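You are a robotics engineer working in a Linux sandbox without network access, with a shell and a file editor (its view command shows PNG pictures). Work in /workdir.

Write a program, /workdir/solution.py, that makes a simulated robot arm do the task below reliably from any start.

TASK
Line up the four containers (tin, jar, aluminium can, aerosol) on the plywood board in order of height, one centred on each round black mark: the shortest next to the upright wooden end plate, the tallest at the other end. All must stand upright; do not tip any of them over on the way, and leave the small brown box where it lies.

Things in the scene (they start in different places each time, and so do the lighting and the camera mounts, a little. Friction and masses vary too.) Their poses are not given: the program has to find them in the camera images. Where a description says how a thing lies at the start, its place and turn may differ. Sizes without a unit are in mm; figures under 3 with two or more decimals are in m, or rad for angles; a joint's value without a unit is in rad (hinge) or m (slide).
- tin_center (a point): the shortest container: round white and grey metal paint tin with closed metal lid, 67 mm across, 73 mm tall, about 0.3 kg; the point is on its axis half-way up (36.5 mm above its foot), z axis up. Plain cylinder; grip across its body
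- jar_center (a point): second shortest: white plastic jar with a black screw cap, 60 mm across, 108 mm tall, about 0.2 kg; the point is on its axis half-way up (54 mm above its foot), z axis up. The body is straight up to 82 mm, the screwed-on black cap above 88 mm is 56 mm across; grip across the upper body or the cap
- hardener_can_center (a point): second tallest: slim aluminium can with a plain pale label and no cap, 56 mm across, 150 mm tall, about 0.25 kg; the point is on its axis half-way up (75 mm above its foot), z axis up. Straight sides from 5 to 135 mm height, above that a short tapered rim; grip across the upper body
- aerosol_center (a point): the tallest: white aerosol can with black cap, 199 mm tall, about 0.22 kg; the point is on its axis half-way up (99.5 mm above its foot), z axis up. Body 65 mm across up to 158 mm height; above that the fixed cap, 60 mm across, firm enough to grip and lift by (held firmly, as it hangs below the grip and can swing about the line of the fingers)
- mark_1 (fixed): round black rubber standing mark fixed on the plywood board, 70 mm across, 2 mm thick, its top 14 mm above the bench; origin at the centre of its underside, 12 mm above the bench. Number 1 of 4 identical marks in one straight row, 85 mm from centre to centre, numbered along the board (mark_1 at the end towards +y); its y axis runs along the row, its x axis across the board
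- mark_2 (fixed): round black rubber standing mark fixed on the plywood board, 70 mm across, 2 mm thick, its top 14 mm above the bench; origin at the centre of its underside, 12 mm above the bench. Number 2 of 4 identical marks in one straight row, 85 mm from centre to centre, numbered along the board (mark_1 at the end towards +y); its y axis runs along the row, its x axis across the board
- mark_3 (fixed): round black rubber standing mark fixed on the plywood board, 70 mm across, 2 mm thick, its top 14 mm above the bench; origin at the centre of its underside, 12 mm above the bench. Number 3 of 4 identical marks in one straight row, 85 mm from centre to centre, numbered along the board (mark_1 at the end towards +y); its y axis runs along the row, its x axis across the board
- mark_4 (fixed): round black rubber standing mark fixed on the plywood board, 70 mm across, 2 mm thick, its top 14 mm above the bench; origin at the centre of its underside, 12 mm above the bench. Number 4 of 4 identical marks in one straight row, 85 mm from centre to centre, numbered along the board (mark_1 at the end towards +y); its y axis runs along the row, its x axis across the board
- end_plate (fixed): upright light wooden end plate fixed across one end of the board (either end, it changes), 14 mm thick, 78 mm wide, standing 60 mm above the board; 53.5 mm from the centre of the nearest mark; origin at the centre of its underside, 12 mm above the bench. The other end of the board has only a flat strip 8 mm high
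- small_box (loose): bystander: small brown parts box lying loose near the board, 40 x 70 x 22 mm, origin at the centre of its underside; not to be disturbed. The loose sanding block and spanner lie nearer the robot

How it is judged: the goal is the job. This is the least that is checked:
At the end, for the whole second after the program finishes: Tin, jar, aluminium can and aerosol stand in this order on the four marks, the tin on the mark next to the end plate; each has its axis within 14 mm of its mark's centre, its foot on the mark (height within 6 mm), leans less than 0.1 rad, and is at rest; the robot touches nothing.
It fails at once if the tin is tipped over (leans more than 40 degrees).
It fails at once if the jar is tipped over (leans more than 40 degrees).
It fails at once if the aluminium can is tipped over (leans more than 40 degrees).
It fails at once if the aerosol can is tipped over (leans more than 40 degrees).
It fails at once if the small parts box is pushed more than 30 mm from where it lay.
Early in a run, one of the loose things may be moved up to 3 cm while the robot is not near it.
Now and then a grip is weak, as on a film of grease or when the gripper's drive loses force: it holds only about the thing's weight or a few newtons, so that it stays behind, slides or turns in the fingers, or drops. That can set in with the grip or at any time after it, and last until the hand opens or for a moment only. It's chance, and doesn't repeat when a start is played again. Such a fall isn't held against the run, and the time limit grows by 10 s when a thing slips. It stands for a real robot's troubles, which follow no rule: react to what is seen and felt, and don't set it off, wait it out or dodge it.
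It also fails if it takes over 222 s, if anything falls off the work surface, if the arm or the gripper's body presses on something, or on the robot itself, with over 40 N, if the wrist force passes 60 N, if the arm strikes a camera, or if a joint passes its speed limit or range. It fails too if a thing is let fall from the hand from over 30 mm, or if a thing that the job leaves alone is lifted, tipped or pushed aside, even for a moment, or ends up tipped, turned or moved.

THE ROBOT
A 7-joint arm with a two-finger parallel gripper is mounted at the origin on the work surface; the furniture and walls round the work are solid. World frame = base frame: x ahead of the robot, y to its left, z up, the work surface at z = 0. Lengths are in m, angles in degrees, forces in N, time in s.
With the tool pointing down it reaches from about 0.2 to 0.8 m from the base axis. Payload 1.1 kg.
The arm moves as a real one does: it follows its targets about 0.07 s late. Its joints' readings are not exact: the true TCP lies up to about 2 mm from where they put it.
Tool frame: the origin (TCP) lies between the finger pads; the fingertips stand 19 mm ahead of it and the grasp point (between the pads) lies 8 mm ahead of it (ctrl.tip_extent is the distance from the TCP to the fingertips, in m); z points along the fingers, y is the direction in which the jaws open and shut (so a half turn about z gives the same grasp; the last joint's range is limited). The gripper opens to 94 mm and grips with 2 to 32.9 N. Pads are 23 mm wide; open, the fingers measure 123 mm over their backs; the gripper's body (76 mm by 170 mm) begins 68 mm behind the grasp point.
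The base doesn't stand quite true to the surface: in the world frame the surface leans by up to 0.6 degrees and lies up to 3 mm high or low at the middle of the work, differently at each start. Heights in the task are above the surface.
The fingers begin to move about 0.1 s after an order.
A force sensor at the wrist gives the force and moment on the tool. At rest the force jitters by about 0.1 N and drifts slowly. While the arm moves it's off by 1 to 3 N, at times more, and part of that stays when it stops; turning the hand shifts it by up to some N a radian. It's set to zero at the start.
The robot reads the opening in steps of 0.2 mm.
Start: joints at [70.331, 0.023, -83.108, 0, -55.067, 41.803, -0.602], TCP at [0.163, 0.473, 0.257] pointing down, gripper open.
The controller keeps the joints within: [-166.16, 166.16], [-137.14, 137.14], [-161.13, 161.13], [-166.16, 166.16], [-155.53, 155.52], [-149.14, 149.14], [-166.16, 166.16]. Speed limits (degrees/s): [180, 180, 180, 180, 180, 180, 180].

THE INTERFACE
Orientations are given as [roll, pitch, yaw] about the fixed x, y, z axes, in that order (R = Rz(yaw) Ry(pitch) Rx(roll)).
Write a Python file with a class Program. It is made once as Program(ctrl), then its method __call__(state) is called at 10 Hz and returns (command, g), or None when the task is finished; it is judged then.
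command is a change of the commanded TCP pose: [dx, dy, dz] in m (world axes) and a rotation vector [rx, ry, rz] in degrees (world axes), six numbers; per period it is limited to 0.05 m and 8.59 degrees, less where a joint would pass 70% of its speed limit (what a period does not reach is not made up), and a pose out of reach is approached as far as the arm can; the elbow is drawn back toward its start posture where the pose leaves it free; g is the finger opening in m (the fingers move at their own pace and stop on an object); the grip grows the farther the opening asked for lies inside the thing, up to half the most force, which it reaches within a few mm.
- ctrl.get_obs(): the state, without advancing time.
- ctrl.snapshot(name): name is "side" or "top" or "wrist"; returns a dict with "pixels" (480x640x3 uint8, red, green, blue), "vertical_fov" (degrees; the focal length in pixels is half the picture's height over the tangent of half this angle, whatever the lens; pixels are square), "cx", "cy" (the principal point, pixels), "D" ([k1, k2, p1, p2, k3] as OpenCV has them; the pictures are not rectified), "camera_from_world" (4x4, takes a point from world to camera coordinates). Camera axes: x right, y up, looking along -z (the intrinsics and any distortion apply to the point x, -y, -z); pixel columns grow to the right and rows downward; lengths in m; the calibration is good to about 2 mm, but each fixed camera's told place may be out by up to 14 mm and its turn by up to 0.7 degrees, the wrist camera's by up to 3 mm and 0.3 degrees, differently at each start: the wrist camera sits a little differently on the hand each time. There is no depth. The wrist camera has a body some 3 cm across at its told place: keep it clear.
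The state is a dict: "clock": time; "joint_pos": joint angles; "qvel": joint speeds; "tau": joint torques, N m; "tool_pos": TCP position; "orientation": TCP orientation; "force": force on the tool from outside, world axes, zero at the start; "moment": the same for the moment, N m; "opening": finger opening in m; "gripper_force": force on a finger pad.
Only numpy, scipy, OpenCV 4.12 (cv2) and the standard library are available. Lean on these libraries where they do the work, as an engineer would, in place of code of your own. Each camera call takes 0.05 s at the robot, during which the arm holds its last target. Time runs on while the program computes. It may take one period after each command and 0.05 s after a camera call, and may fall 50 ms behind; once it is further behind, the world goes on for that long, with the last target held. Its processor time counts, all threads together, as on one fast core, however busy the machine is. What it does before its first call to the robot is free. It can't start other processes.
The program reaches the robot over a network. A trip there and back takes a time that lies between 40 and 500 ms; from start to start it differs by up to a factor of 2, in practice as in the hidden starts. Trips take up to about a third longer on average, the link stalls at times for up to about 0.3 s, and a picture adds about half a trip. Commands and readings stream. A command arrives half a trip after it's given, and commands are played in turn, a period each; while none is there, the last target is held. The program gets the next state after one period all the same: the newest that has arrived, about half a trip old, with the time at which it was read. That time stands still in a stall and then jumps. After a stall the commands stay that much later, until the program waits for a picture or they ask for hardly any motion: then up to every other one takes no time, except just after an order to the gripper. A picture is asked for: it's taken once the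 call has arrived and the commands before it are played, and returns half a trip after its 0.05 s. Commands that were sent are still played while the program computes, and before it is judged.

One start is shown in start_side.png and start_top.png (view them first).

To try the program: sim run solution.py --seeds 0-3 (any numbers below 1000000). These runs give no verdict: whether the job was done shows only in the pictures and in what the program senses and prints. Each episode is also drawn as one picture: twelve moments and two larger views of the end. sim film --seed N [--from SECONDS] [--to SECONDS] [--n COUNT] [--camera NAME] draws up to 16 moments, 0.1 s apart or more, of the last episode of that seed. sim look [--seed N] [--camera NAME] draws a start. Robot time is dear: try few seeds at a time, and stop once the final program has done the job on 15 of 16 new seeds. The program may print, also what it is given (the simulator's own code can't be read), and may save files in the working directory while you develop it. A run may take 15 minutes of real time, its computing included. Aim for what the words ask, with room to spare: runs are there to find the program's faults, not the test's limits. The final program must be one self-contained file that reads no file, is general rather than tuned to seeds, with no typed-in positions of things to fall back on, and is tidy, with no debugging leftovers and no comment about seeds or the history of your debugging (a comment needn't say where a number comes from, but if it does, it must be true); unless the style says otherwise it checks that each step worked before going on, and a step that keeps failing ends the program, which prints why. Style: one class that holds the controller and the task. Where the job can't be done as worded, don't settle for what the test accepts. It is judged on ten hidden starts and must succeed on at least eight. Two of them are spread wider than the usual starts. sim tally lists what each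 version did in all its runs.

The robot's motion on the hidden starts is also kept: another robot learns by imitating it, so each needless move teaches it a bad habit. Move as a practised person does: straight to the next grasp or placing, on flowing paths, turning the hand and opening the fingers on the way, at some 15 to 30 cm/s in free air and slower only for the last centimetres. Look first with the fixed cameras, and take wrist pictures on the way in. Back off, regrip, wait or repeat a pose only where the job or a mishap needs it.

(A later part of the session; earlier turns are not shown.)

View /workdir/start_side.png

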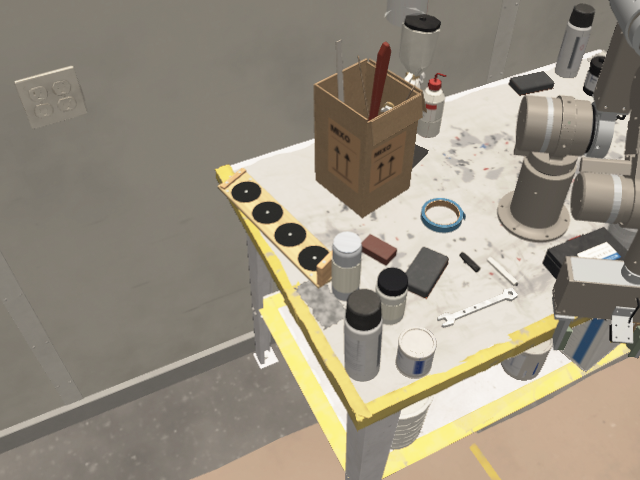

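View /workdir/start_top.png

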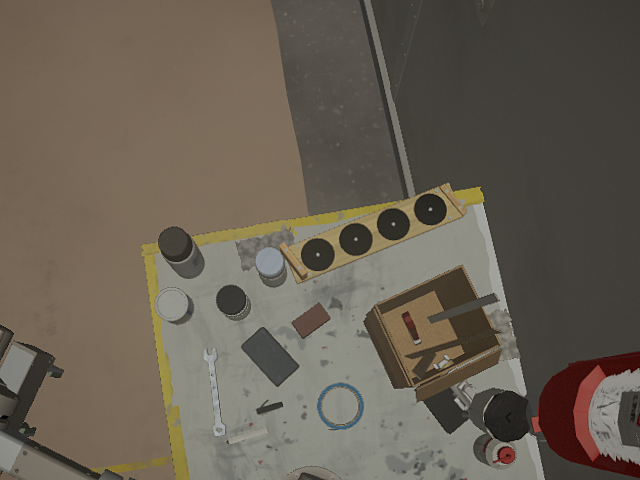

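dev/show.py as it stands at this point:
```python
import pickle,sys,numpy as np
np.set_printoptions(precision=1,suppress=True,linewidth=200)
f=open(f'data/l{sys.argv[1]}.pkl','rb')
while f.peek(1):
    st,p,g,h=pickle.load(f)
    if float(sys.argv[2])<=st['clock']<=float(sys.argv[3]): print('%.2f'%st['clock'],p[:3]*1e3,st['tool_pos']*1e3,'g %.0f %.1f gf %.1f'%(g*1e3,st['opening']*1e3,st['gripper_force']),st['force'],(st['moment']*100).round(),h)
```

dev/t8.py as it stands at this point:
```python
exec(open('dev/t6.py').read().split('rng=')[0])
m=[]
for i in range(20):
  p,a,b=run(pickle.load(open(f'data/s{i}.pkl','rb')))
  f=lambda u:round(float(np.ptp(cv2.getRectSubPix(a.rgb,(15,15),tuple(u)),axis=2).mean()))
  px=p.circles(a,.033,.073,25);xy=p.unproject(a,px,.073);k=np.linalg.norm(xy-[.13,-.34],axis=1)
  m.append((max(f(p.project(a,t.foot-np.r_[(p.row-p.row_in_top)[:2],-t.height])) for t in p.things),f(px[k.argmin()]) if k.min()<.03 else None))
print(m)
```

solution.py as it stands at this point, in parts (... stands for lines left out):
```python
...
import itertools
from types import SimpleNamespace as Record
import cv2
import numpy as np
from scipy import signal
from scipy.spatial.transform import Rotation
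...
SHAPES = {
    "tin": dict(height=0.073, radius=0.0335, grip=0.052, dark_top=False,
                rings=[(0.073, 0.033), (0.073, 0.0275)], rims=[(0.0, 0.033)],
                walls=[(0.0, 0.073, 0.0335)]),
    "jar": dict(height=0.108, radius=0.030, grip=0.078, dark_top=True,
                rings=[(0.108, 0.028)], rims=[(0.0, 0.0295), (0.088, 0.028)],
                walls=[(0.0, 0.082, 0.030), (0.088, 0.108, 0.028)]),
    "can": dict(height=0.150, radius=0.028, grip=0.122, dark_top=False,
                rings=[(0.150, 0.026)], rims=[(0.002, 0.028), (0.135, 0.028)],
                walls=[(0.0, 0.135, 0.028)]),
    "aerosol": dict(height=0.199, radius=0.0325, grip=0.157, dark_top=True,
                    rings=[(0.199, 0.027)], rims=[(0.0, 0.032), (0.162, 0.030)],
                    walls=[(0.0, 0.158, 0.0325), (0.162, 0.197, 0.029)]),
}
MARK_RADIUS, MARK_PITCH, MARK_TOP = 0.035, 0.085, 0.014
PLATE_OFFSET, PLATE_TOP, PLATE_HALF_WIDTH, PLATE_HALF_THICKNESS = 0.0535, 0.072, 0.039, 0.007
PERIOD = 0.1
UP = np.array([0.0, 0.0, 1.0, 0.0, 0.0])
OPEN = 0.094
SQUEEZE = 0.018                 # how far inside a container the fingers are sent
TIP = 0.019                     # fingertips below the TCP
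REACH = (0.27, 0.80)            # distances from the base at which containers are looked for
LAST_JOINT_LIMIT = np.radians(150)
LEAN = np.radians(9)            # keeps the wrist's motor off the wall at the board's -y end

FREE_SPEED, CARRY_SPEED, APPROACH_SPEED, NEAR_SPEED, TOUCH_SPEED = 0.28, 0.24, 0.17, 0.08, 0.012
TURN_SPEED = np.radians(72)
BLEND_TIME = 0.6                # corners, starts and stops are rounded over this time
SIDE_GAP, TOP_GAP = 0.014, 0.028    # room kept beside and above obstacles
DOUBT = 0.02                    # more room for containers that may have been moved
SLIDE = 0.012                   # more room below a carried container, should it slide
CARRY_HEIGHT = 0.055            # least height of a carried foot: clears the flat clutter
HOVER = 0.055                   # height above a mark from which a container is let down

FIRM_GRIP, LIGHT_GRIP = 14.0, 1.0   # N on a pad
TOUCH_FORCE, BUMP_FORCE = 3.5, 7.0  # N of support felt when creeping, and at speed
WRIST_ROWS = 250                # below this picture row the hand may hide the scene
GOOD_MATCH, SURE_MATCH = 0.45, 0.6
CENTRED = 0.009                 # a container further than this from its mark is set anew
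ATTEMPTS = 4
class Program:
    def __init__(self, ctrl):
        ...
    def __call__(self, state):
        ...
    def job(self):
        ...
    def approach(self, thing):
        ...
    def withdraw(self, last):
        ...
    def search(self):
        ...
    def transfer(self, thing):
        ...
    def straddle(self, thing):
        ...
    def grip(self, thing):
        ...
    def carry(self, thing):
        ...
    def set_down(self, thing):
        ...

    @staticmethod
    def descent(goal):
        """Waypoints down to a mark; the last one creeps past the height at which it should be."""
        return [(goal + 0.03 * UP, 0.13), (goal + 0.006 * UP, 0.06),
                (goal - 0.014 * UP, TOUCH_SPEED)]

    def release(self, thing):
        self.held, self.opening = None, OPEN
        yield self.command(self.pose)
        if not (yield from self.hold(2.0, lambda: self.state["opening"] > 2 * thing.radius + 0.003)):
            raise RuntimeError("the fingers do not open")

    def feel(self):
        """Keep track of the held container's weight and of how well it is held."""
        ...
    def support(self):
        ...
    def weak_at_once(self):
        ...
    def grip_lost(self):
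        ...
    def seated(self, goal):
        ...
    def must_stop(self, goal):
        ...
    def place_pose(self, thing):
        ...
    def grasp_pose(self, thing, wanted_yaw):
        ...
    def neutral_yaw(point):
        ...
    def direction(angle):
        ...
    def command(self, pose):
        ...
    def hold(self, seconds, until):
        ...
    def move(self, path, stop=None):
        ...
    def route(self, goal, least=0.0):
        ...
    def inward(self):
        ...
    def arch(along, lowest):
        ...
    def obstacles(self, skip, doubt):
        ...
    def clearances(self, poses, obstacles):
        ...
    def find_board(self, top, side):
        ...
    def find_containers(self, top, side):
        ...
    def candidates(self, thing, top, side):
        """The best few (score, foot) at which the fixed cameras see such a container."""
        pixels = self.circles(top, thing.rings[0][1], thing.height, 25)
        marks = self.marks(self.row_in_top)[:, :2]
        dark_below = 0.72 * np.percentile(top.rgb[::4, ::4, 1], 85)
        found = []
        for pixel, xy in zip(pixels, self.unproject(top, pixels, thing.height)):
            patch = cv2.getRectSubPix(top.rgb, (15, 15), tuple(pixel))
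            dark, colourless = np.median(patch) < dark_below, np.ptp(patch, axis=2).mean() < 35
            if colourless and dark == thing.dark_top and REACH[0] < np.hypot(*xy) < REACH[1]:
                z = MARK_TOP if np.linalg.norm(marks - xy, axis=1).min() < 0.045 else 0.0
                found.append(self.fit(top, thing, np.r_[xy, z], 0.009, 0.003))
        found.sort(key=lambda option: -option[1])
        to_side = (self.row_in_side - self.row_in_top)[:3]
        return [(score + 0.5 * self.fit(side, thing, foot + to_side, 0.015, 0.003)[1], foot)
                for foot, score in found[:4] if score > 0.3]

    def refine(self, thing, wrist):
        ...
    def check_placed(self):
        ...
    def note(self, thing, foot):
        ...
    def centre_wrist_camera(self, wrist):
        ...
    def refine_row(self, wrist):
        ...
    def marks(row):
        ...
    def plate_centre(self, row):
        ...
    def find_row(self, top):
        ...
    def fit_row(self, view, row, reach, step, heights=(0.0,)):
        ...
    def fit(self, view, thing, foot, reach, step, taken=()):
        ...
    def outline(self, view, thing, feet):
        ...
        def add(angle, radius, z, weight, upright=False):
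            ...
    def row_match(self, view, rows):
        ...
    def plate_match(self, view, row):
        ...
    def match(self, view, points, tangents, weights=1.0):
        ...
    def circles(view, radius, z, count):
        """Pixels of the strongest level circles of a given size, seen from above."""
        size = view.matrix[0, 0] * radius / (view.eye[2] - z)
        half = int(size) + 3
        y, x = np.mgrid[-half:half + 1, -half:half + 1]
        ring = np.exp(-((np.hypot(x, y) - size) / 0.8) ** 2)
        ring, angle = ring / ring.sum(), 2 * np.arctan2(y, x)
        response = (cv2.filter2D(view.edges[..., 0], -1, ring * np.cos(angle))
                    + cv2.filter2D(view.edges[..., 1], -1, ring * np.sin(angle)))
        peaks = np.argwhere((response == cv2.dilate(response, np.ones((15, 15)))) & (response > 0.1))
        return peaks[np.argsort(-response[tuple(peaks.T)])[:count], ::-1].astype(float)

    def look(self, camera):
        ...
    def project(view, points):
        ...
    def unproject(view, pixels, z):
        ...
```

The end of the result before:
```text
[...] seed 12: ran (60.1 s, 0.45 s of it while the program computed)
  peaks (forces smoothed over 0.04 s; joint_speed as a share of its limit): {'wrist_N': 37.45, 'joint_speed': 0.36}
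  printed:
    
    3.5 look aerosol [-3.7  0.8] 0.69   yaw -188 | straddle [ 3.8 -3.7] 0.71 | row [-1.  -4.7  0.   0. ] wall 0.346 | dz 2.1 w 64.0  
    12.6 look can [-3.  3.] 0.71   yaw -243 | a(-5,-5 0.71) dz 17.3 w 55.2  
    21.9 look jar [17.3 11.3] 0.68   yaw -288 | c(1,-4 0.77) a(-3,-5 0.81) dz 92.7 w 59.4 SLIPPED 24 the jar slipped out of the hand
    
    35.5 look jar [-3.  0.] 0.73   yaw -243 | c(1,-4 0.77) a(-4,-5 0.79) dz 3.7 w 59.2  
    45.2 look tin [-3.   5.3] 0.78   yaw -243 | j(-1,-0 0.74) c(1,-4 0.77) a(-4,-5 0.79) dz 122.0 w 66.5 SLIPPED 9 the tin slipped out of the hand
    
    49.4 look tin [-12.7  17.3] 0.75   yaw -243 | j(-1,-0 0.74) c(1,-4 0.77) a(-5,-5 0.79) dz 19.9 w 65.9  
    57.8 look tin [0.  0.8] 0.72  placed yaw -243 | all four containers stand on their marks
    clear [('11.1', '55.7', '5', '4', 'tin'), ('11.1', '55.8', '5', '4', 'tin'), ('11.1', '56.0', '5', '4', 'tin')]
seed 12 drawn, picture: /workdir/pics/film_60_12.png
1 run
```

```bash
cd /workdir; python3 dev/show.py 912 47 48.8; sed -i 's/(15,15),tuple(u)),axis=2).mean()))/(21,21),tuple(u)),axis=2).astype(float).ravel().__array__().copy().reshape(-1)[np.argsort(np.ptp(cv2.getRectSubPix(a.rgb,(21,21),tuple(u)),axis=2).ravel())[int(441*.9)]]))/' dev/t8.py; python3 dev/t8.py
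```

```text
47.08 [460.6 308.3  57.2] [460.7 309.2  53.1] g 49 66.5 gf 16.4 [0.5 0.9 0. ] [ 9. -6. -0.] tin
47.17 [460.6 308.2  67.9] [460.7 309.2  53.1] g 49 66.5 gf 16.5 [0.5 0.9 0. ] [ 9. -6.  0.] tin
47.27 [460.8 306.4  84.9] [460.7 309.2  53.1] g 49 66.5 gf 16.5 [0.4 1.  0. ] [ 8. -7. -1.] tin
47.37 [461.5 300.2 104.6] [460.8 309.2  53.1] g 49 66.5 gf 16.5 [0.6 0.8 0.1] [10. -5. -0.] tin
47.48 [462.9 288.6 123.4] [457.7 306.5  55.2] g 49 66.5 gf 16.5 [ 0.6  0.2 -3.7] [18.  1. -3.] tin
47.58 [464.7 272.9 140.6] [456.5 304.8  69.1] g 49 65.7 gf 16.6 [-1.6 -0.2 -1.4] [22. -3. -0.] tin
47.67 [466.8 255.6 157.1] [458.9 303.8  92.2] g 49 61.2 gf 0.0 [0.1 0.5 1.8] [ 7.  4. -1.] tin
47.77 [467.8 247.  165.4] [461.8 297.5 113.6] g 49 50.7 gf 0.0 [0.6 0.3 1.1] [11.  1. -1.] tin
47.88 [468.3 242.7 169.6] [464.  283.  134.5] g 49 49.1 gf 0.0 [-2.3  1.1  1.4] [ 9.  7. -2.] tin
47.97 [468.5 240.6 171.6] [466.4 268.3 150.9] g 49 49.1 gf 0.0 [-0.4  0.9 -0.7] [ 8.  6. -3.] tin
48.08 [468.5 240.7 171.5] [468.8 253.5 166. ] g 94 48.9 gf 0.0 [-0.3  1.6  1.4] [ 5.  4. -1.] None
48.16 [468.  243.  170.2] [469.6 246.9 170.9] g 94 48.9 gf 0.0 [0.7 0.  0.7] [ 6.  3. -1.] None
48.27 [466.4 251.1 165.6] [470.  242.1 173.2] g 94 48.9 gf 0.0 [-0.5  0.6  0.5] [ 6.  4. -3.] None
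48.38 [463.3 266.9 156.7] [469.9 241.1 173.5] g 94 49.7 gf 0.0 [-0.1  0.4  0.1] [ 6.  4. -2.] None
48.47 [459.1 287.8 144.8] [469.3 242.1 173.3] g 94 63.2 gf 0.0 [0.5 0.2 0. ] [8. 5. 0.] None
48.57 [455.2 307.2 133.7] [467.4 244.9 172.5] g 94 82.8 gf 0.0 [-0.   0.3  1.5] [ 5.  5. -3.] None
48.67 [452.7 319.8 126.6] [465.4 255.1 164.8] g 94 92.9 gf 0.0 [-0.6  0.1 -0. ] [ 3.  2. -2.] None
48.77 [451.7 325.1 123.6] [460.6 272.9 151.1] g 94 93.9 gf 0.0 [2.  1.3 0.5] [ 1.  1. -1.] None
[(9, 94), (14, 93), (7, 89), (8, 22), (5, 84), (14, 84), (6, 75), (7, 18), (17, 28), (4, 84), (12, 95), (8, 88), (7, 87), (8, 80), (14, 100), (7, 76), (7, 29), (16, 74), (12, 94), (12, 87)]
```

```bash
cd /workdir; python3 - <<'E'
s=open('solution.py').read()
def rep(a,b):
    global s
    assert s.count(a)==1,(s.count(a),a)
    s=s.replace(a,b)
rep('''(15, 15), tuple(pixel))
            dark, colourless = np.median(patch) < dark_below, np.ptp(patch, axis=2).mean() < 35
''','''(19, 19), tuple(pixel))
            dark = np.median(patch) < dark_below
            colourless = np.percentile(np.ptp(patch, axis=2), 90) < 35
''')
rep('CARRY_HEIGHT = 0.055            # least height of a carried foot: clears the flat clutter','CARRY_HEIGHT = 0.08             # least lift before travelling; clears the flat clutter too')
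rep('''    def release(self, thing):
''','''    def release(self, thing):
        """Open the fingers until they are clear of the container."""
''')
open('solution.py','w').write(s)
E
python3 dev/t6.py | awk '{print $1, $(NF-4),$(NF-3),$(NF-2),$(NF-1),$NF}' | tr '\n' ';'; echo; awk 'length>100{print FILENAME": "FNR}' solution.py; sed -n 1,330p solution.py
```

```text
0 1 1 3 1 4;1 0 1 1 2 1;2 1 1 1 1 2;3 1 0 1 1 2;4 1 0 1 1 0;5 2 0 1 1 3;6 1 0 2 2 4;7 0 1 1 1 2;8 1 1 1 1 1;9 0 1 1 1 5;10 1 0 1 1 1;11 0 0 0 1 1;12 1 1 1 1 1;13 1 1 1 1 1;14 1 1 1 1 1;15 0 0 1 0 1;16 1 1 1 1 2;17 1 0 2 1 3;18 1 1 1 1 1;19 1 0 1 0 2;
solution.py: 232
solution.py: 625
"""Line up four containers by height on the marks of a plywood board.

The fixed cameras find the board and the containers by matching their known outlines to
the edges in the pictures; the wrist camera refines each place on the way in. The
containers go tallest first, so that the gripper's body is always above those still waiting.

Lengths are in m and angles in rad. A hand pose is [x, y, z, yaw, lean]: the hand points
down and is then leant about the line of the jaws, its wrist towards the camera's side.
"""
import itertools
from types import SimpleNamespace as Record

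import cv2
import numpy as np
from scipy import signal
from scipy.spatial.transform import Rotation

# Shortest first. grip: TCP height above the foot, with the pads on the straight body.
# rings: (z, radius) of circles on the top; rims: (z, radius) of circles round the side;
# walls: (z from, z to, radius).
SHAPES = {
    "tin": dict(height=0.073, radius=0.0335, grip=0.052, dark_top=False,
                rings=[(0.073, 0.033), (0.073, 0.0275)], rims=[(0.0, 0.033)],
                walls=[(0.0, 0.073, 0.0335)]),
    "jar": dict(height=0.108, radius=0.030, grip=0.078, dark_top=True,
                rings=[(0.108, 0.028)], rims=[(0.0, 0.0295), (0.088, 0.028)],
                walls=[(0.0, 0.082, 0.030), (0.088, 0.108, 0.028)]),
    "can": dict(height=0.150, radius=0.028, grip=0.122, dark_top=False,
                rings=[(0.150, 0.026)], rims=[(0.002, 0.028), (0.135, 0.028)],
                walls=[(0.0, 0.135, 0.028)]),
    "aerosol": dict(height=0.199, radius=0.0325, grip=0.157, dark_top=True,
                    rings=[(0.199, 0.027)], rims=[(0.0, 0.032), (0.162, 0.030)],
                    walls=[(0.0, 0.158, 0.0325), (0.162, 0.197, 0.029)]),
}
MARK_RADIUS, MARK_PITCH, MARK_TOP = 0.035, 0.085, 0.014
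PLATE_OFFSET, PLATE_TOP, PLATE_HALF_WIDTH, PLATE_HALF_THICKNESS = 0.0535, 0.072, 0.039, 0.007

PERIOD = 0.1
UP = np.array([0.0, 0.0, 1.0, 0.0, 0.0])
OPEN = 0.094
SQUEEZE = 0.018                 # how far inside a container the fingers are sent
TIP = 0.019                     # fingertips below the TCP
REACH = (0.27, 0.80)            # distances from the base at which containers are looked for
LAST_JOINT_LIMIT = np.radians(150)
LEAN = np.radians(9)            # keeps the wrist's motor off the wall at the board's -y end

FREE_SPEED, CARRY_SPEED, APPROACH_SPEED, NEAR_SPEED, TOUCH_SPEED = 0.28, 0.24, 0.17, 0.08, 0.012
TURN_SPEED = np.radians(72)
BLEND_TIME = 0.6                # corners, starts and stops are rounded over this time
SIDE_GAP, TOP_GAP = 0.014, 0.028    # room kept beside and above obstacles
DOUBT = 0.02                    # more room for containers that may have been moved
SLIDE = 0.012                   # more room below a carried container, should it slide
CARRY_HEIGHT = 0.08             # least lift before travelling; clears the flat clutter too
HOVER = 0.055                   # height above a mark from which a container is let down

FIRM_GRIP, LIGHT_GRIP = 14.0, 1.0   # N on a pad
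TOUCH_FORCE, BUMP_FORCE = 3.5, 7.0  # N of support felt when creeping, and at speed
WRIST_ROWS = 250                # below this picture row the hand may hide the scene
GOOD_MATCH, SURE_MATCH = 0.45, 0.6
CENTRED = 0.009                 # a container further than this from its mark is set anew
ATTEMPTS = 4


class Program:
    def __init__(self, ctrl):
        self.ctrl = ctrl
        self.state = ctrl.get_obs()
        self.home = np.r_[self.state["tool_pos"], np.radians(self.state["orientation"][2]), 0.0]
        self.pose, self.opening = self.home, OPEN       # as last commanded
        self.things = [Record(name=name, mark=3 - rank, foot=None, attempts=0,
                              placed=False, confirmed=False, **shape)
                       for rank, (name, shape) in enumerate(SHAPES.items())]
        self.held = None
        self.loads = []                 # vertical wrist forces since the last grip
        self.grip_width = None
        self.gave_way = 0               # in which period since then it was felt to, if it was
        self.row = None                 # [x, y, z, heading to the plate] of the marks
        self.row_refined = False
        self.row_in_top = self.row_in_side = None       # the row as each fixed camera has it
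        self.wrist_shift = 0.0          # the wrist camera's true place, right of its told one
        self.steps = self.job()

    def __call__(self, state):
        self.state = state
        if self.held:
            self.feel()
        try:
            return next(self.steps, None)
        except RuntimeError as error:
            print("stopped:", error)
            return None

    # ------------------------------------------------------------------ the task

    def job(self):
        self.centre_wrist_camera(self.look("wrist"))
        top, side = self.look("top"), self.look("side")
        self.find_board(top, side)
        self.find_containers(top, side)
        while waiting := [thing for thing in self.things if not thing.placed]:
            thing = waiting[-1]
            thing.attempts += 1
            if thing.attempts > ATTEMPTS:
                raise RuntimeError(f"the {thing.name} is not on its mark after {ATTEMPTS} tries")
            if not (yield from self.approach(thing)):
                print(f"the {thing.name} is not where it was expected")
                yield from self.search()
            elif not thing.placed:
                yield from self.transfer(thing)
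                if all(other.placed for other in self.things):
                    yield from self.withdraw(thing)
        print("all four containers stand on their marks")

    def approach(self, thing):
        """Go just above a container and correct its place by the wrist camera; False if unseen."""
        yaw, lean = self.grasp_pose(thing, self.place_pose(thing)[3])[3:]
        for back, up in ((0.02, 0.05), (0.05, 0.13)):
            # The hand hides what is right below it, the more so when leant away from the camera.
            spot = thing.foot[:2] + back * self.direction(yaw)
            height = thing.foot[2] + thing.height + up
            yield from self.move(self.route(np.r_[spot, height, yaw, max(lean, 0.0)]))
            if self.refine(thing, self.look("wrist")):
                return True
        return False

    def withdraw(self, last):
        """Rise from the last container; whatever is not seen on its mark is to be done again."""
        yield from self.move([(self.pose + 0.10 * UP, FREE_SPEED)])
        self.refine(last, self.look("wrist"))
        if not all(thing.confirmed for thing in self.things):
            self.check_placed()
        for thing in self.things:
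            thing.placed = thing.confirmed

    def search(self):
        """Clear the fixed cameras' view and find all the containers afresh."""
        yield from self.move(self.route(self.home, least=self.home[2]))
        self.find_containers(self.look("top"), self.look("side"))

    def transfer(self, thing):
        """Take a container from below the hand to its mark."""
        start = yield from self.straddle(thing)
        for _ in range(ATTEMPTS):
            if not (yield from self.grip(thing)):
                yield from self.release(thing)
                return
            yield from self.carry(thing)
            if not self.weak_at_once():
                break
            print(f"weak grip on the {thing.name}: gripping again")
            yield from self.move([(start, NEAR_SPEED)])
            yield from self.release(thing)
        else:
            raise RuntimeError(f"no firm grip on the {thing.name}")
        yield from self.set_down(thing)

        if self.grip_lost():
            print(f"the {thing.name} slipped out of the hand")
            self.held, self.opening = None, OPEN
            if np.linalg.norm(self.state["tool_pos"][:2] - start[:2]) > 0.06:
                yield from self.search()
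            return
        yield from self.release(thing)
        # A container that has slipped may have turned in the hand: it gets a close look first.
        thing.foot, thing.placed = self.marks(self.row)[thing.mark], not self.gave_way

    def straddle(self, thing):
        """Bring the open fingers down on both sides of a container; returns the pose."""
        pose = self.grasp_pose(thing, self.pose[3])
        above = pose + (thing.height - thing.grip + TIP + 0.015) * UP
        yield from self.move([(above, APPROACH_SPEED), (pose + 0.012 * UP, APPROACH_SPEED),
                              (pose, NEAR_SPEED)])
        if not self.row_refined:
            # So early in the job it may have been moved since the last picture.
            foot, score = self.fit(self.look("wrist"), thing, thing.foot, 0.036, 0.003)
            if score > GOOD_MATCH and np.linalg.norm(foot - thing.foot) > 0.007:
                thing.foot, pose = foot, np.r_[foot[:2], pose[2:]]
                yield from self.move([(pose, NEAR_SPEED)])
        return pose

    def grip(self, thing):
        """Close the fingers, checking the earlier placings meanwhile; True if all is well."""
        self.opening = 2 * thing.radius - SQUEEZE
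        yield self.command(self.pose)
        in_order = not any(other.placed for other in self.things) or self.check_placed()
        yield from self.hold(2.0, lambda: self.state["gripper_force"] > LIGHT_GRIP)
        yield from self.hold(0.15, lambda: self.state["gripper_force"] > FIRM_GRIP)
        self.held, self.grip_width, self.loads, self.gave_way = thing, self.state["opening"], [], 0
        self.feel()
        if abs(self.grip_width - 2 * thing.radius) > 0.005:
            print(f"the fingers did not close properly on the {thing.name}")
            return False
        return in_order

    def carry(self, thing):
        """Lift the container and bring it to its mark, as far as all goes well."""
        goal = self.place_pose(thing)
        hover = goal + HOVER * UP
        if not self.row_refined:
            # Until the wrist camera has seen the marks, stay a little short of this one.
            hover[:2] -= 0.025 * self.inward()
        path = [(self.pose + 0.008 * UP, NEAR_SPEED), *self.route(hover)]
        if self.row_refined:
            path += self.descent(goal)
        yield from self.move(path, lambda: self.weak_at_once() or self.must_stop(goal))

    def set_down(self, thing):
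        """Finish the descent to the mark, unless the container stands already or is lost."""
        if not self.row_refined and not self.grip_lost():
            self.refine_row(self.look("wrist"))
            goal = self.place_pose(thing)
            yield from self.move(self.descent(goal), lambda: self.must_stop(goal))
        goal = self.place_pose(thing)
        if self.grip_lost() or self.seated(goal):
            return
        # It may hang lower than it was gripped: feel the rest of the way down.
        yield from self.hold(0.6, self.grip_lost)
        centred = np.r_[goal[:2], self.pose[2], goal[3:]]
        yield from self.move([(centred, NEAR_SPEED), self.descent(goal)[-1]],
                             lambda: self.grip_lost() or self.support() > TOUCH_FORCE)

    @staticmethod
    def descent(goal):
        """Waypoints down to a mark; the last one creeps past the height at which it should be."""
        return [(goal + 0.03 * UP, 0.13), (goal + 0.006 * UP, 0.06),
                (goal - 0.014 * UP, TOUCH_SPEED)]

    def release(self, thing):
        """Open the fingers until they are clear of the container."""
        self.held, self.opening = None, OPEN
        yield self.command(self.pose)
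        if not (yield from self.hold(2.0, lambda: self.state["opening"] > 2 * thing.radius + 0.003)):
            raise RuntimeError("the fingers do not open")

    def feel(self):
        """Keep track of the held container's weight and of how well it is held."""
        self.loads.append(self.state["force"][2])
        if not self.gave_way and (self.state["gripper_force"] < FIRM_GRIP
                                  or abs(self.state["opening"] - self.grip_width) > 0.002):
            self.gave_way = len(self.loads)

    def support(self):
        """How much more the held container is pushed up than it was in the air."""
        return self.state["force"][2] - np.median(self.loads)

    def weak_at_once(self):
        """Whether the grip gave way before the container had properly left the bench."""
        return 0 < self.gave_way <= 4

    def grip_lost(self):
        return self.state["opening"] < self.opening + 0.005

    def seated(self, goal):
        return (np.linalg.norm(self.state["tool_pos"] - goal[:3]) < 0.009
                and self.support() > TOUCH_FORCE)

    def must_stop(self, goal):
        """Whether a move to a mark has to end: lost, standing, or perhaps hanging low."""
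        descending = (np.linalg.norm(self.pose[:2] - goal[:2]) < 0.01
                      and self.pose[2] < goal[2] + HOVER - 0.006 and len(self.loads) > 10)
        return self.grip_lost() or descending and (
            self.seated(goal) or self.gave_way or self.support() > BUMP_FORCE)

    def place_pose(self, thing):
        """Jaws across the board, the camera on the side away from the taller neighbours."""
        marks = self.marks(self.row)
        mark = marks[thing.mark]
        neutral = self.neutral_yaw(mark)
        yaw = neutral + (self.row[3] - neutral) % (2 * np.pi) - np.pi
        by_wall = thing.mark == marks[:, 1].argmin()
        lean = LEAN * np.sign(np.sin(self.row[3])) if by_wall else 0.0
        return np.r_[mark[:2], MARK_TOP + thing.grip, yaw, lean]

    def grasp_pose(self, thing, wanted_yaw):
        """The grasp that leaves the hand good room among the neighbours for the least turn."""
        yaws = wanted_yaw + np.radians(np.arange(-180, 181, 5))
        yaws = yaws[np.abs(yaws - self.neutral_yaw(thing.foot)) < LAST_JOINT_LIMIT]
        poses = np.tile(np.r_[thing.foot, 0, self.place_pose(thing)[4]] + thing.grip * UP,
                        (len(yaws), 1))
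        poses[:, 3] = yaws
        gaps, heights = self.clearances(poses, self.obstacles(thing, 0.0))
        room = np.where(heights + 0.01 > poses[0, 2], gaps, np.inf).min((1, 2))
        enough = SIDE_GAP + (0 if thing.foot[2] > MARK_TOP / 2 else DOUBT)
        best = np.argmax(np.minimum(room, enough) - 0.008 * np.abs(yaws - wanted_yaw))
        if room[best] < 0.003:
            raise RuntimeError(f"there is no room for the hand round the {thing.name}")
        return poses[best]

    @staticmethod
    def neutral_yaw(point):
        """The hand's yaw over a point when the last joint is in the middle of its range."""
        return np.arctan2(point[1], point[0]) - np.pi

    # ------------------------------------------------------------------ motion

    @staticmethod
    def direction(angle):
        return np.stack([np.cos(angle), np.sin(angle)], -1)

    def command(self, pose):
        old, new = (Rotation.from_euler("ZXY", [p[3], np.pi, p[4]]) for p in (self.pose, pose))
        shift, self.pose = (pose - self.pose)[:3], pose
        return np.r_[shift, (new * old.inv()).as_rotvec(degrees=True)], self.opening

    def hold(self, seconds, until):
        """Keep still until a condition holds; False if the time runs out first."""
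        deadline = self.state["clock"] + seconds
        while not until():
            if self.state["clock"] > deadline:
                return False
            yield self.command(self.pose)
        return True

    def move(self, path, stop=None):
        """Flow through (pose, speed) waypoints, braking early if stop() comes to hold."""
        poses, times = [self.pose], [0.0]
        for pose, speed in path:
            change = pose - poses[-1]
            times.append(times[-1] + max(np.linalg.norm(change[:3]) / speed,
                                         abs(change[3]) / TURN_SPEED, 1e-3))
            poses.append(pose)
        fine = 5
        window = signal.windows.hann(round(BLEND_TIME / PERIOD) * fine + 1)
        periods = round((times[-1] + BLEND_TIME) / PERIOD)
        clock = np.arange(1 - len(window), periods * fine + 1) * PERIOD / fine
        track = np.stack([np.convolve(np.interp(clock, times, axis), window / window.sum(), "valid")
                          for axis in np.transpose(poses)], -1)[fine::fine]
        track[-1] = poses[-1]
        step = np.zeros(5)
        for pose in track:
```

```bash
cd /workdir; python3 - <<'E'
s=open('solution.py').read()
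def rep(a,b):
    global s
    assert s.count(a)==1,(s.count(a),a)
    s=s.replace(a,b)
rep('''                if all(other.placed for other in self.things):
                    yield from self.withdraw(thing)
''','''            if all(other.placed for other in self.things):
                yield from self.withdraw(thing)
''')
rep('''        yield from self.move([(self.pose + 0.10 * UP, FREE_SPEED)])
        self.refine(last, self.look("wrist"))
''','''        if not last.confirmed:
            yield from self.move([(self.pose + 0.10 * UP, FREE_SPEED)])
            self.refine(last, self.look("wrist"))
''')
rep('''        self.gave_way = 0               # in which period since then it was felt to, if it was
''','''        self.gave_way = 0               # period of the grip in which it weakened, or 0
''')
rep('''        if not (yield from self.hold(2.0, lambda: self.state["opening"] > 2 * thing.radius + 0.003)):
''','''        clear = 2 * thing.radius + 0.003
        if not (yield from self.hold(2.0, lambda: self.state["opening"] > clear)):
''')
rep('''        peaks = np.argwhere((response == cv2.dilate(response, np.ones((15, 15)))) & (response > 0.1))
''','''        peaks = np.argwhere(response == np.maximum(cv2.dilate(response, np.ones((15, 15))), 0.1))
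''')
open('solution.py','w').write(s)
E
sed -n '330,$p' solution.py | grep -n -i 'seed\|debug' ; sim run solution.py --seeds 100-103; sim run solution.py --seeds 104-107
```

```text
seed 100: ran (40.89 s, 0.27 s of it while the program computed)
  peaks (forces smoothed over 0.04 s; joint_speed as a share of its limit): {'wrist_N': 18.9, 'joint_speed': 0.54}
  printed:
    all four containers stand on their marks
seed 101: ran (38.53 s, 0.29 s of it while the program computed)
  peaks (forces smoothed over 0.04 s; joint_speed as a share of its limit): {'wrist_N': 15.13, 'joint_speed': 0.42}
  printed:
    all four containers stand on their marks
seed 102: ran (40.88 s, 0.3 s of it while the program computed)
  peaks (forces smoothed over 0.04 s; joint_speed as a share of its limit): {'wrist_N': 13.94, 'joint_speed': 0.32}
  printed:
    all four containers stand on their marks
seed 103: ran (38.96 s, 0.28 s of it while the program computed)
  peaks (forces smoothed over 0.04 s; joint_speed as a share of its limit): {'wrist_N': 16.26, 'joint_speed': 0.35}
  printed:
    all four containers stand on their marks
seed 100 drawn, picture: /workdir/pics/film_64_100.png
seed 101 drawn, picture: /workdir/pics/film_64_101.png
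seed 102 drawn, picture: /workdir/pics/film_64_102.png
seed 103 drawn, picture: /workdir/pics/film_64_103.png
4 run
seed 104: ran (42.95 s, 0.28 s of it while the program computed)
  peaks (forces smoothed over 0.04 s; joint_speed as a share of its limit): {'wrist_N': 16.57, 'joint_speed': 0.25}
  printed:
    all four containers stand on their marks
seed 105: ran (38.33 s, 0.29 s of it while the program computed)
  peaks (forces smoothed over 0.04 s; joint_speed as a share of its limit): {'wrist_N': 18.1, 'joint_speed': 0.24}
  printed:
    all four containers stand on their marks
seed 106: ran (43.93 s, 0.29 s of it while the program computed)
  peaks (forces smoothed over 0.04 s; joint_speed as a share of its limit): {'wrist_N': 22.57, 'joint_speed': 0.43}
  printed:
    weak grip on the can: gripping again
    all four containers stand on their marks
seed 107: ran (43.46 s, 0.28 s of it while the program computed)
  peaks (forces smoothed over 0.04 s; joint_speed as a share of its limit): {'wrist_N': 17.77, 'joint_speed': 0.26}
  printed:
    weak grip on the aerosol: gripping again
    all four containers stand on their marks
seed 104 drawn, picture: /workdir/pics/film_68_104.png
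seed 105 drawn, picture: /workdir/pics/film_68_105.png
seed 106 drawn, picture: /workdir/pics/film_68_106.png
seed 107 drawn, picture: /workdir/pics/film_68_107.png
4 run
```

```bash
cd /workdir; sim run solution.py --seeds 108-111 | grep -v drawn; sim run solution.py --seeds 112-115 | grep -v drawn; cat > dev/fe.py <<'E'
import cv2,glob,numpy as np,sys
for k,rng in enumerate((range(100,108),range(108,116))):
    ims=[]
    for s in rng:
        im=cv2.imread(sorted(glob.glob(f'pics/film_*_{s}.png'))[-1])
        a=np.hstack([cv2.resize(im[470:620,980:1130],(320,320),interpolation=2),cv2.resize(im[740:980,180:420],(320,320)),cv2.resize(im[790:1090,740:1040],(320,320))])
        cv2.putText(a,str(s),(5,25),0,.8,(0,0,255),2);ims.append(a)
    cv2.imwrite(f'pics/e{k}.png',np.vstack([np.hstack(ims[i:i+2]) for i in range(0,8,2)]))
E
python3 dev/fe.py
```

View /workdir/pics/e0.png

View /workdir/pics/e1.png

```text
seed 108: ran (41.8 s, 0.29 s of it while the program computed)
  peaks (forces smoothed over 0.04 s; joint_speed as a share of its limit): {'wrist_N': 19.57, 'joint_speed': 0.26}
  printed:
    all four containers stand on their marks
seed 109: ran (40.1 s, 0.28 s of it while the program computed)
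  peaks (forces smoothed over 0.04 s; joint_speed as a share of its limit): {'wrist_N': 20.0, 'joint_speed': 0.33}
  printed:
    all four containers stand on their marks
seed 110: ran (39.0 s, 0.28 s of it while the program computed)
  peaks (forces smoothed over 0.04 s; joint_speed as a share of its limit): {'wrist_N': 21.48, 'joint_speed': 0.39}
  printed:
    all four containers stand on their marks
seed 111: ran (40.3 s, 0.28 s of it while the program computed)
  peaks (forces smoothed over 0.04 s; joint_speed as a share of its limit): {'wrist_N': 21.47, 'joint_speed': 0.36}
  printed:
    all four containers stand on their marks
4 run
seed 112: ran (41.92 s, 0.28 s of it while the program computed)
  peaks (forces smoothed over 0.04 s; joint_speed as a share of its limit): {'wrist_N': 26.45, 'joint_speed': 0.27}
  printed:
    all four containers stand on their marks
seed 113: ran (44.85 s, 0.29 s of it while the program computed)
  peaks (forces smoothed over 0.04 s; joint_speed as a share of its limit): {'wrist_N': 23.4, 'joint_speed': 0.31}
  printed:
    all four containers stand on their marks
seed 114: ran (45.85 s, 0.28 s of it while the program computed)
  peaks (forces smoothed over 0.04 s; joint_speed as a share of its limit): {'wrist_N': 17.58, 'joint_speed': 0.39}
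  printed:
    weak grip on the aerosol: gripping again
    all four containers stand on their marks
seed 115: ran (40.3 s, 0.28 s of it while the program computed)
  peaks (forces smoothed over 0.04 s; joint_speed as a share of its limit): {'wrist_N': 14.24, 'joint_speed': 0.31}
  printed:
    all four containers stand on their marks
4 run
```

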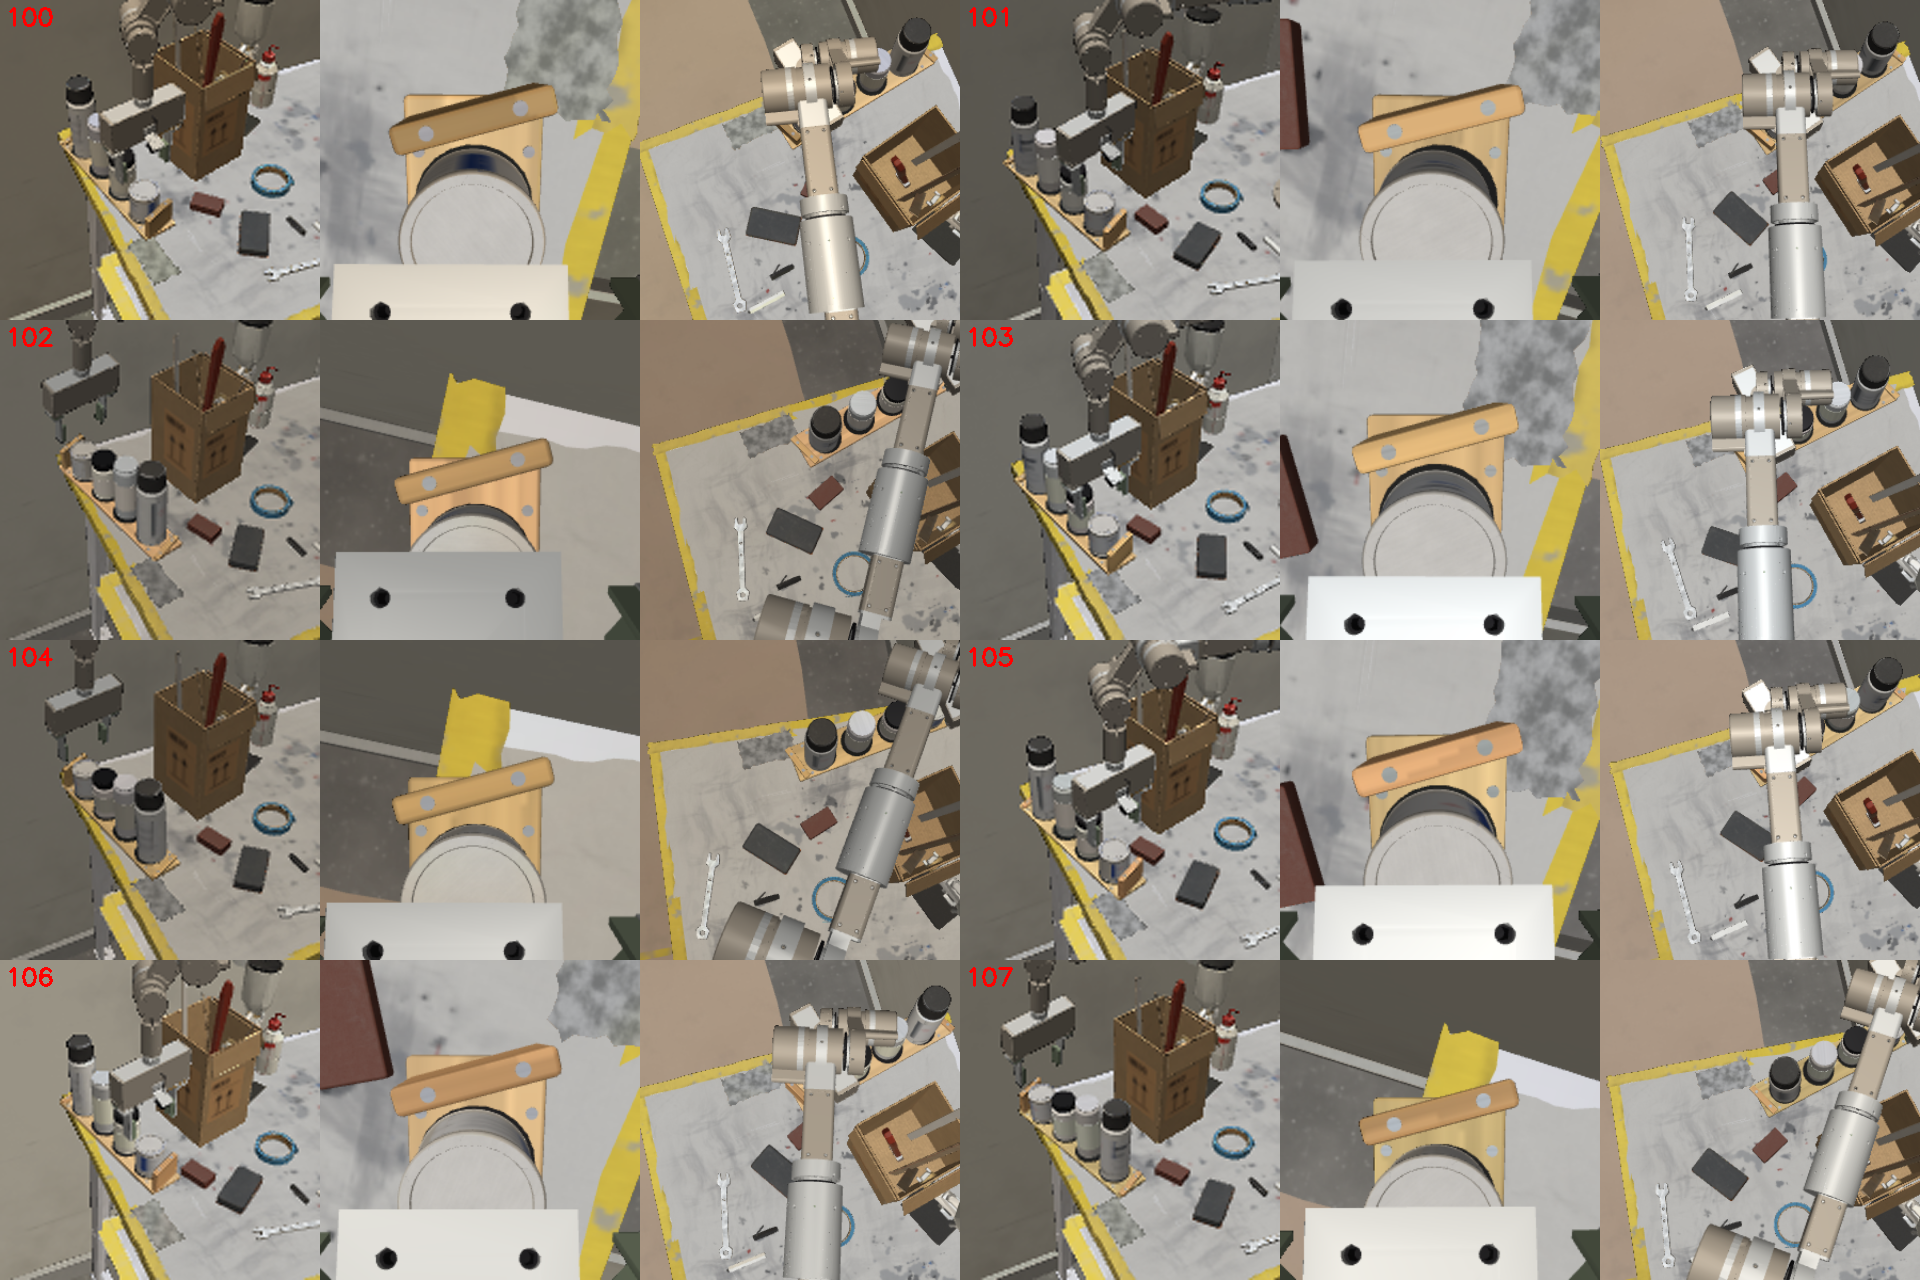

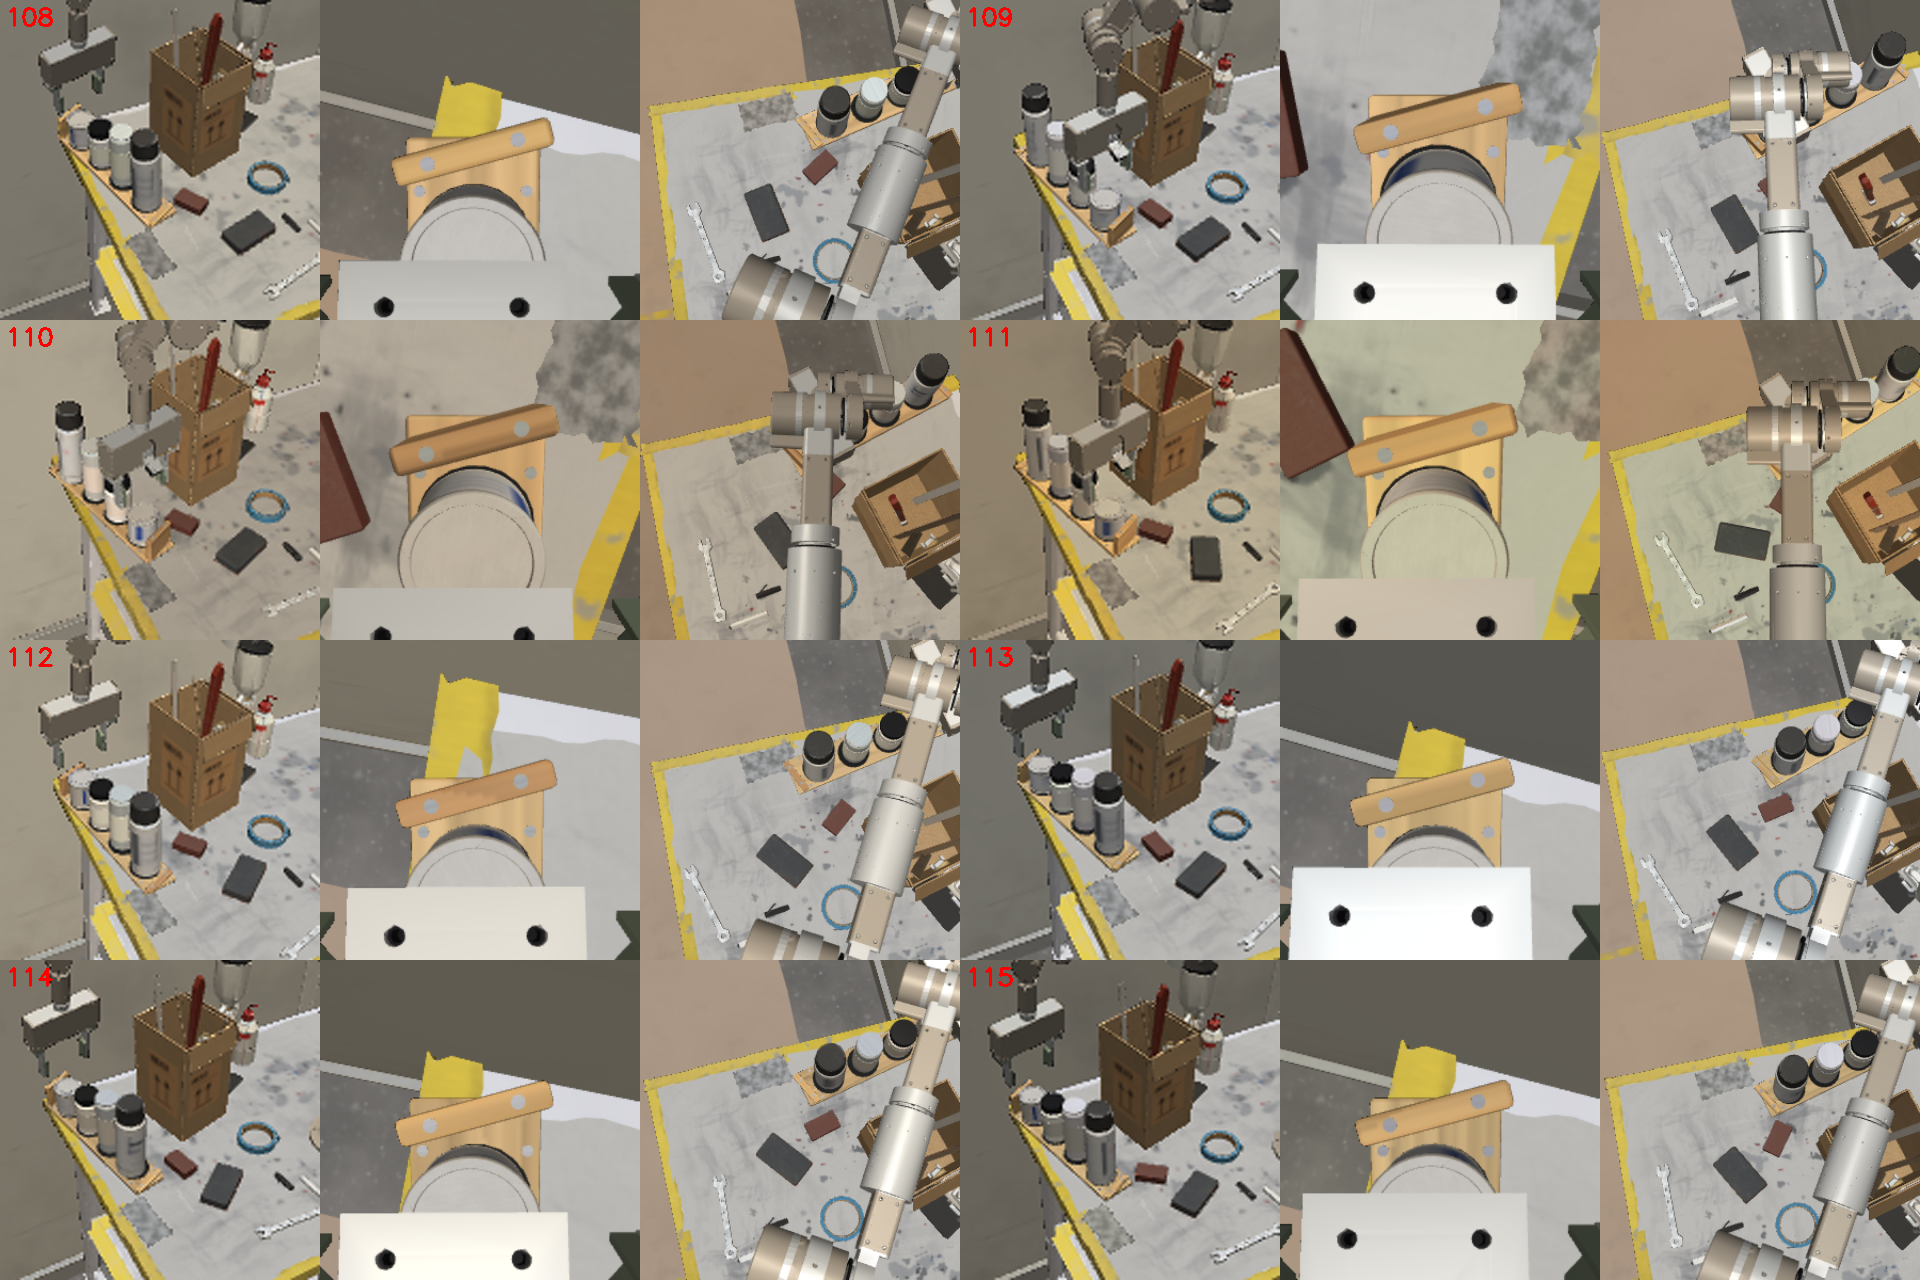

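```bash
cd /workdir; sim tally | tail -25; python3 -m pyflakes solution.py 2>/dev/null; grep -c '' solution.py; grep -n 'open(\|pickle' solution.py
```

```text
versions 1-2: 20 runs
version 3, dev/fly.py: 1 runs, on seeds 4; peak wrist force 1 N, highest fall 0 mm, largest shift of a thing to be left alone 0 mm
version 4, dev/logged.py: 7 runs, on seeds 0-6; peak wrist force 31 N, highest fall 0 mm, largest shift of a thing to be left alone 0 mm
version 5, dev/logged.py: 2 runs, on seeds 0,3; peak wrist force 20 N, highest fall 0 mm, largest shift of a thing to be left alone 0 mm
version 6, dev/logged.py: 6 runs, on seeds 7-12; peak wrist force 21 N, highest fall 581 mm, largest shift of a thing to be left alone 0 mm
version 7, dev/logged.py: 2 runs, on seeds 7,10; peak wrist force 26 N, highest fall 0 mm, largest shift of a thing to be left alone 0 mm
version 8, dev/logged.py: 2 runs, on seeds 7,10; peak wrist force 24 N, highest fall 0 mm, largest shift of a thing to be left alone 0 mm
version 9, dev/logged.py: 6 runs, on seeds 2,13-17; peak wrist force 25 N, highest fall 0 mm, largest shift of a thing to be left alone 0 mm
version 10, dev/watch.py: 5 runs, on seeds 4,7,10,13-14; peak wrist force 0 N, highest fall 0 mm, largest shift of a thing to be left alone 0 mm
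version 11, dev/watch.py: 5 runs, on seeds 4,7,10,13-14; peak wrist force 1 N, highest fall 0 mm, largest shift of a thing to be left alone 0 mm
version 12, dev/logged.py: 3 runs, on seeds 10,13-14; peak wrist force 18 N, highest fall 0 mm, largest shift of a thing to be left alone 0 mm
version 13, dev/inj.py: 1 runs, on seeds 12; peak wrist force 38 N, highest fall 1 mm, largest shift of a thing to be left alone 0 mm
version 14, solution.py as it stands: 16 runs, on seeds 100-115; peak wrist force 26 N, highest fall 0 mm, largest shift of a thing to be left alone 0 mm
671
```

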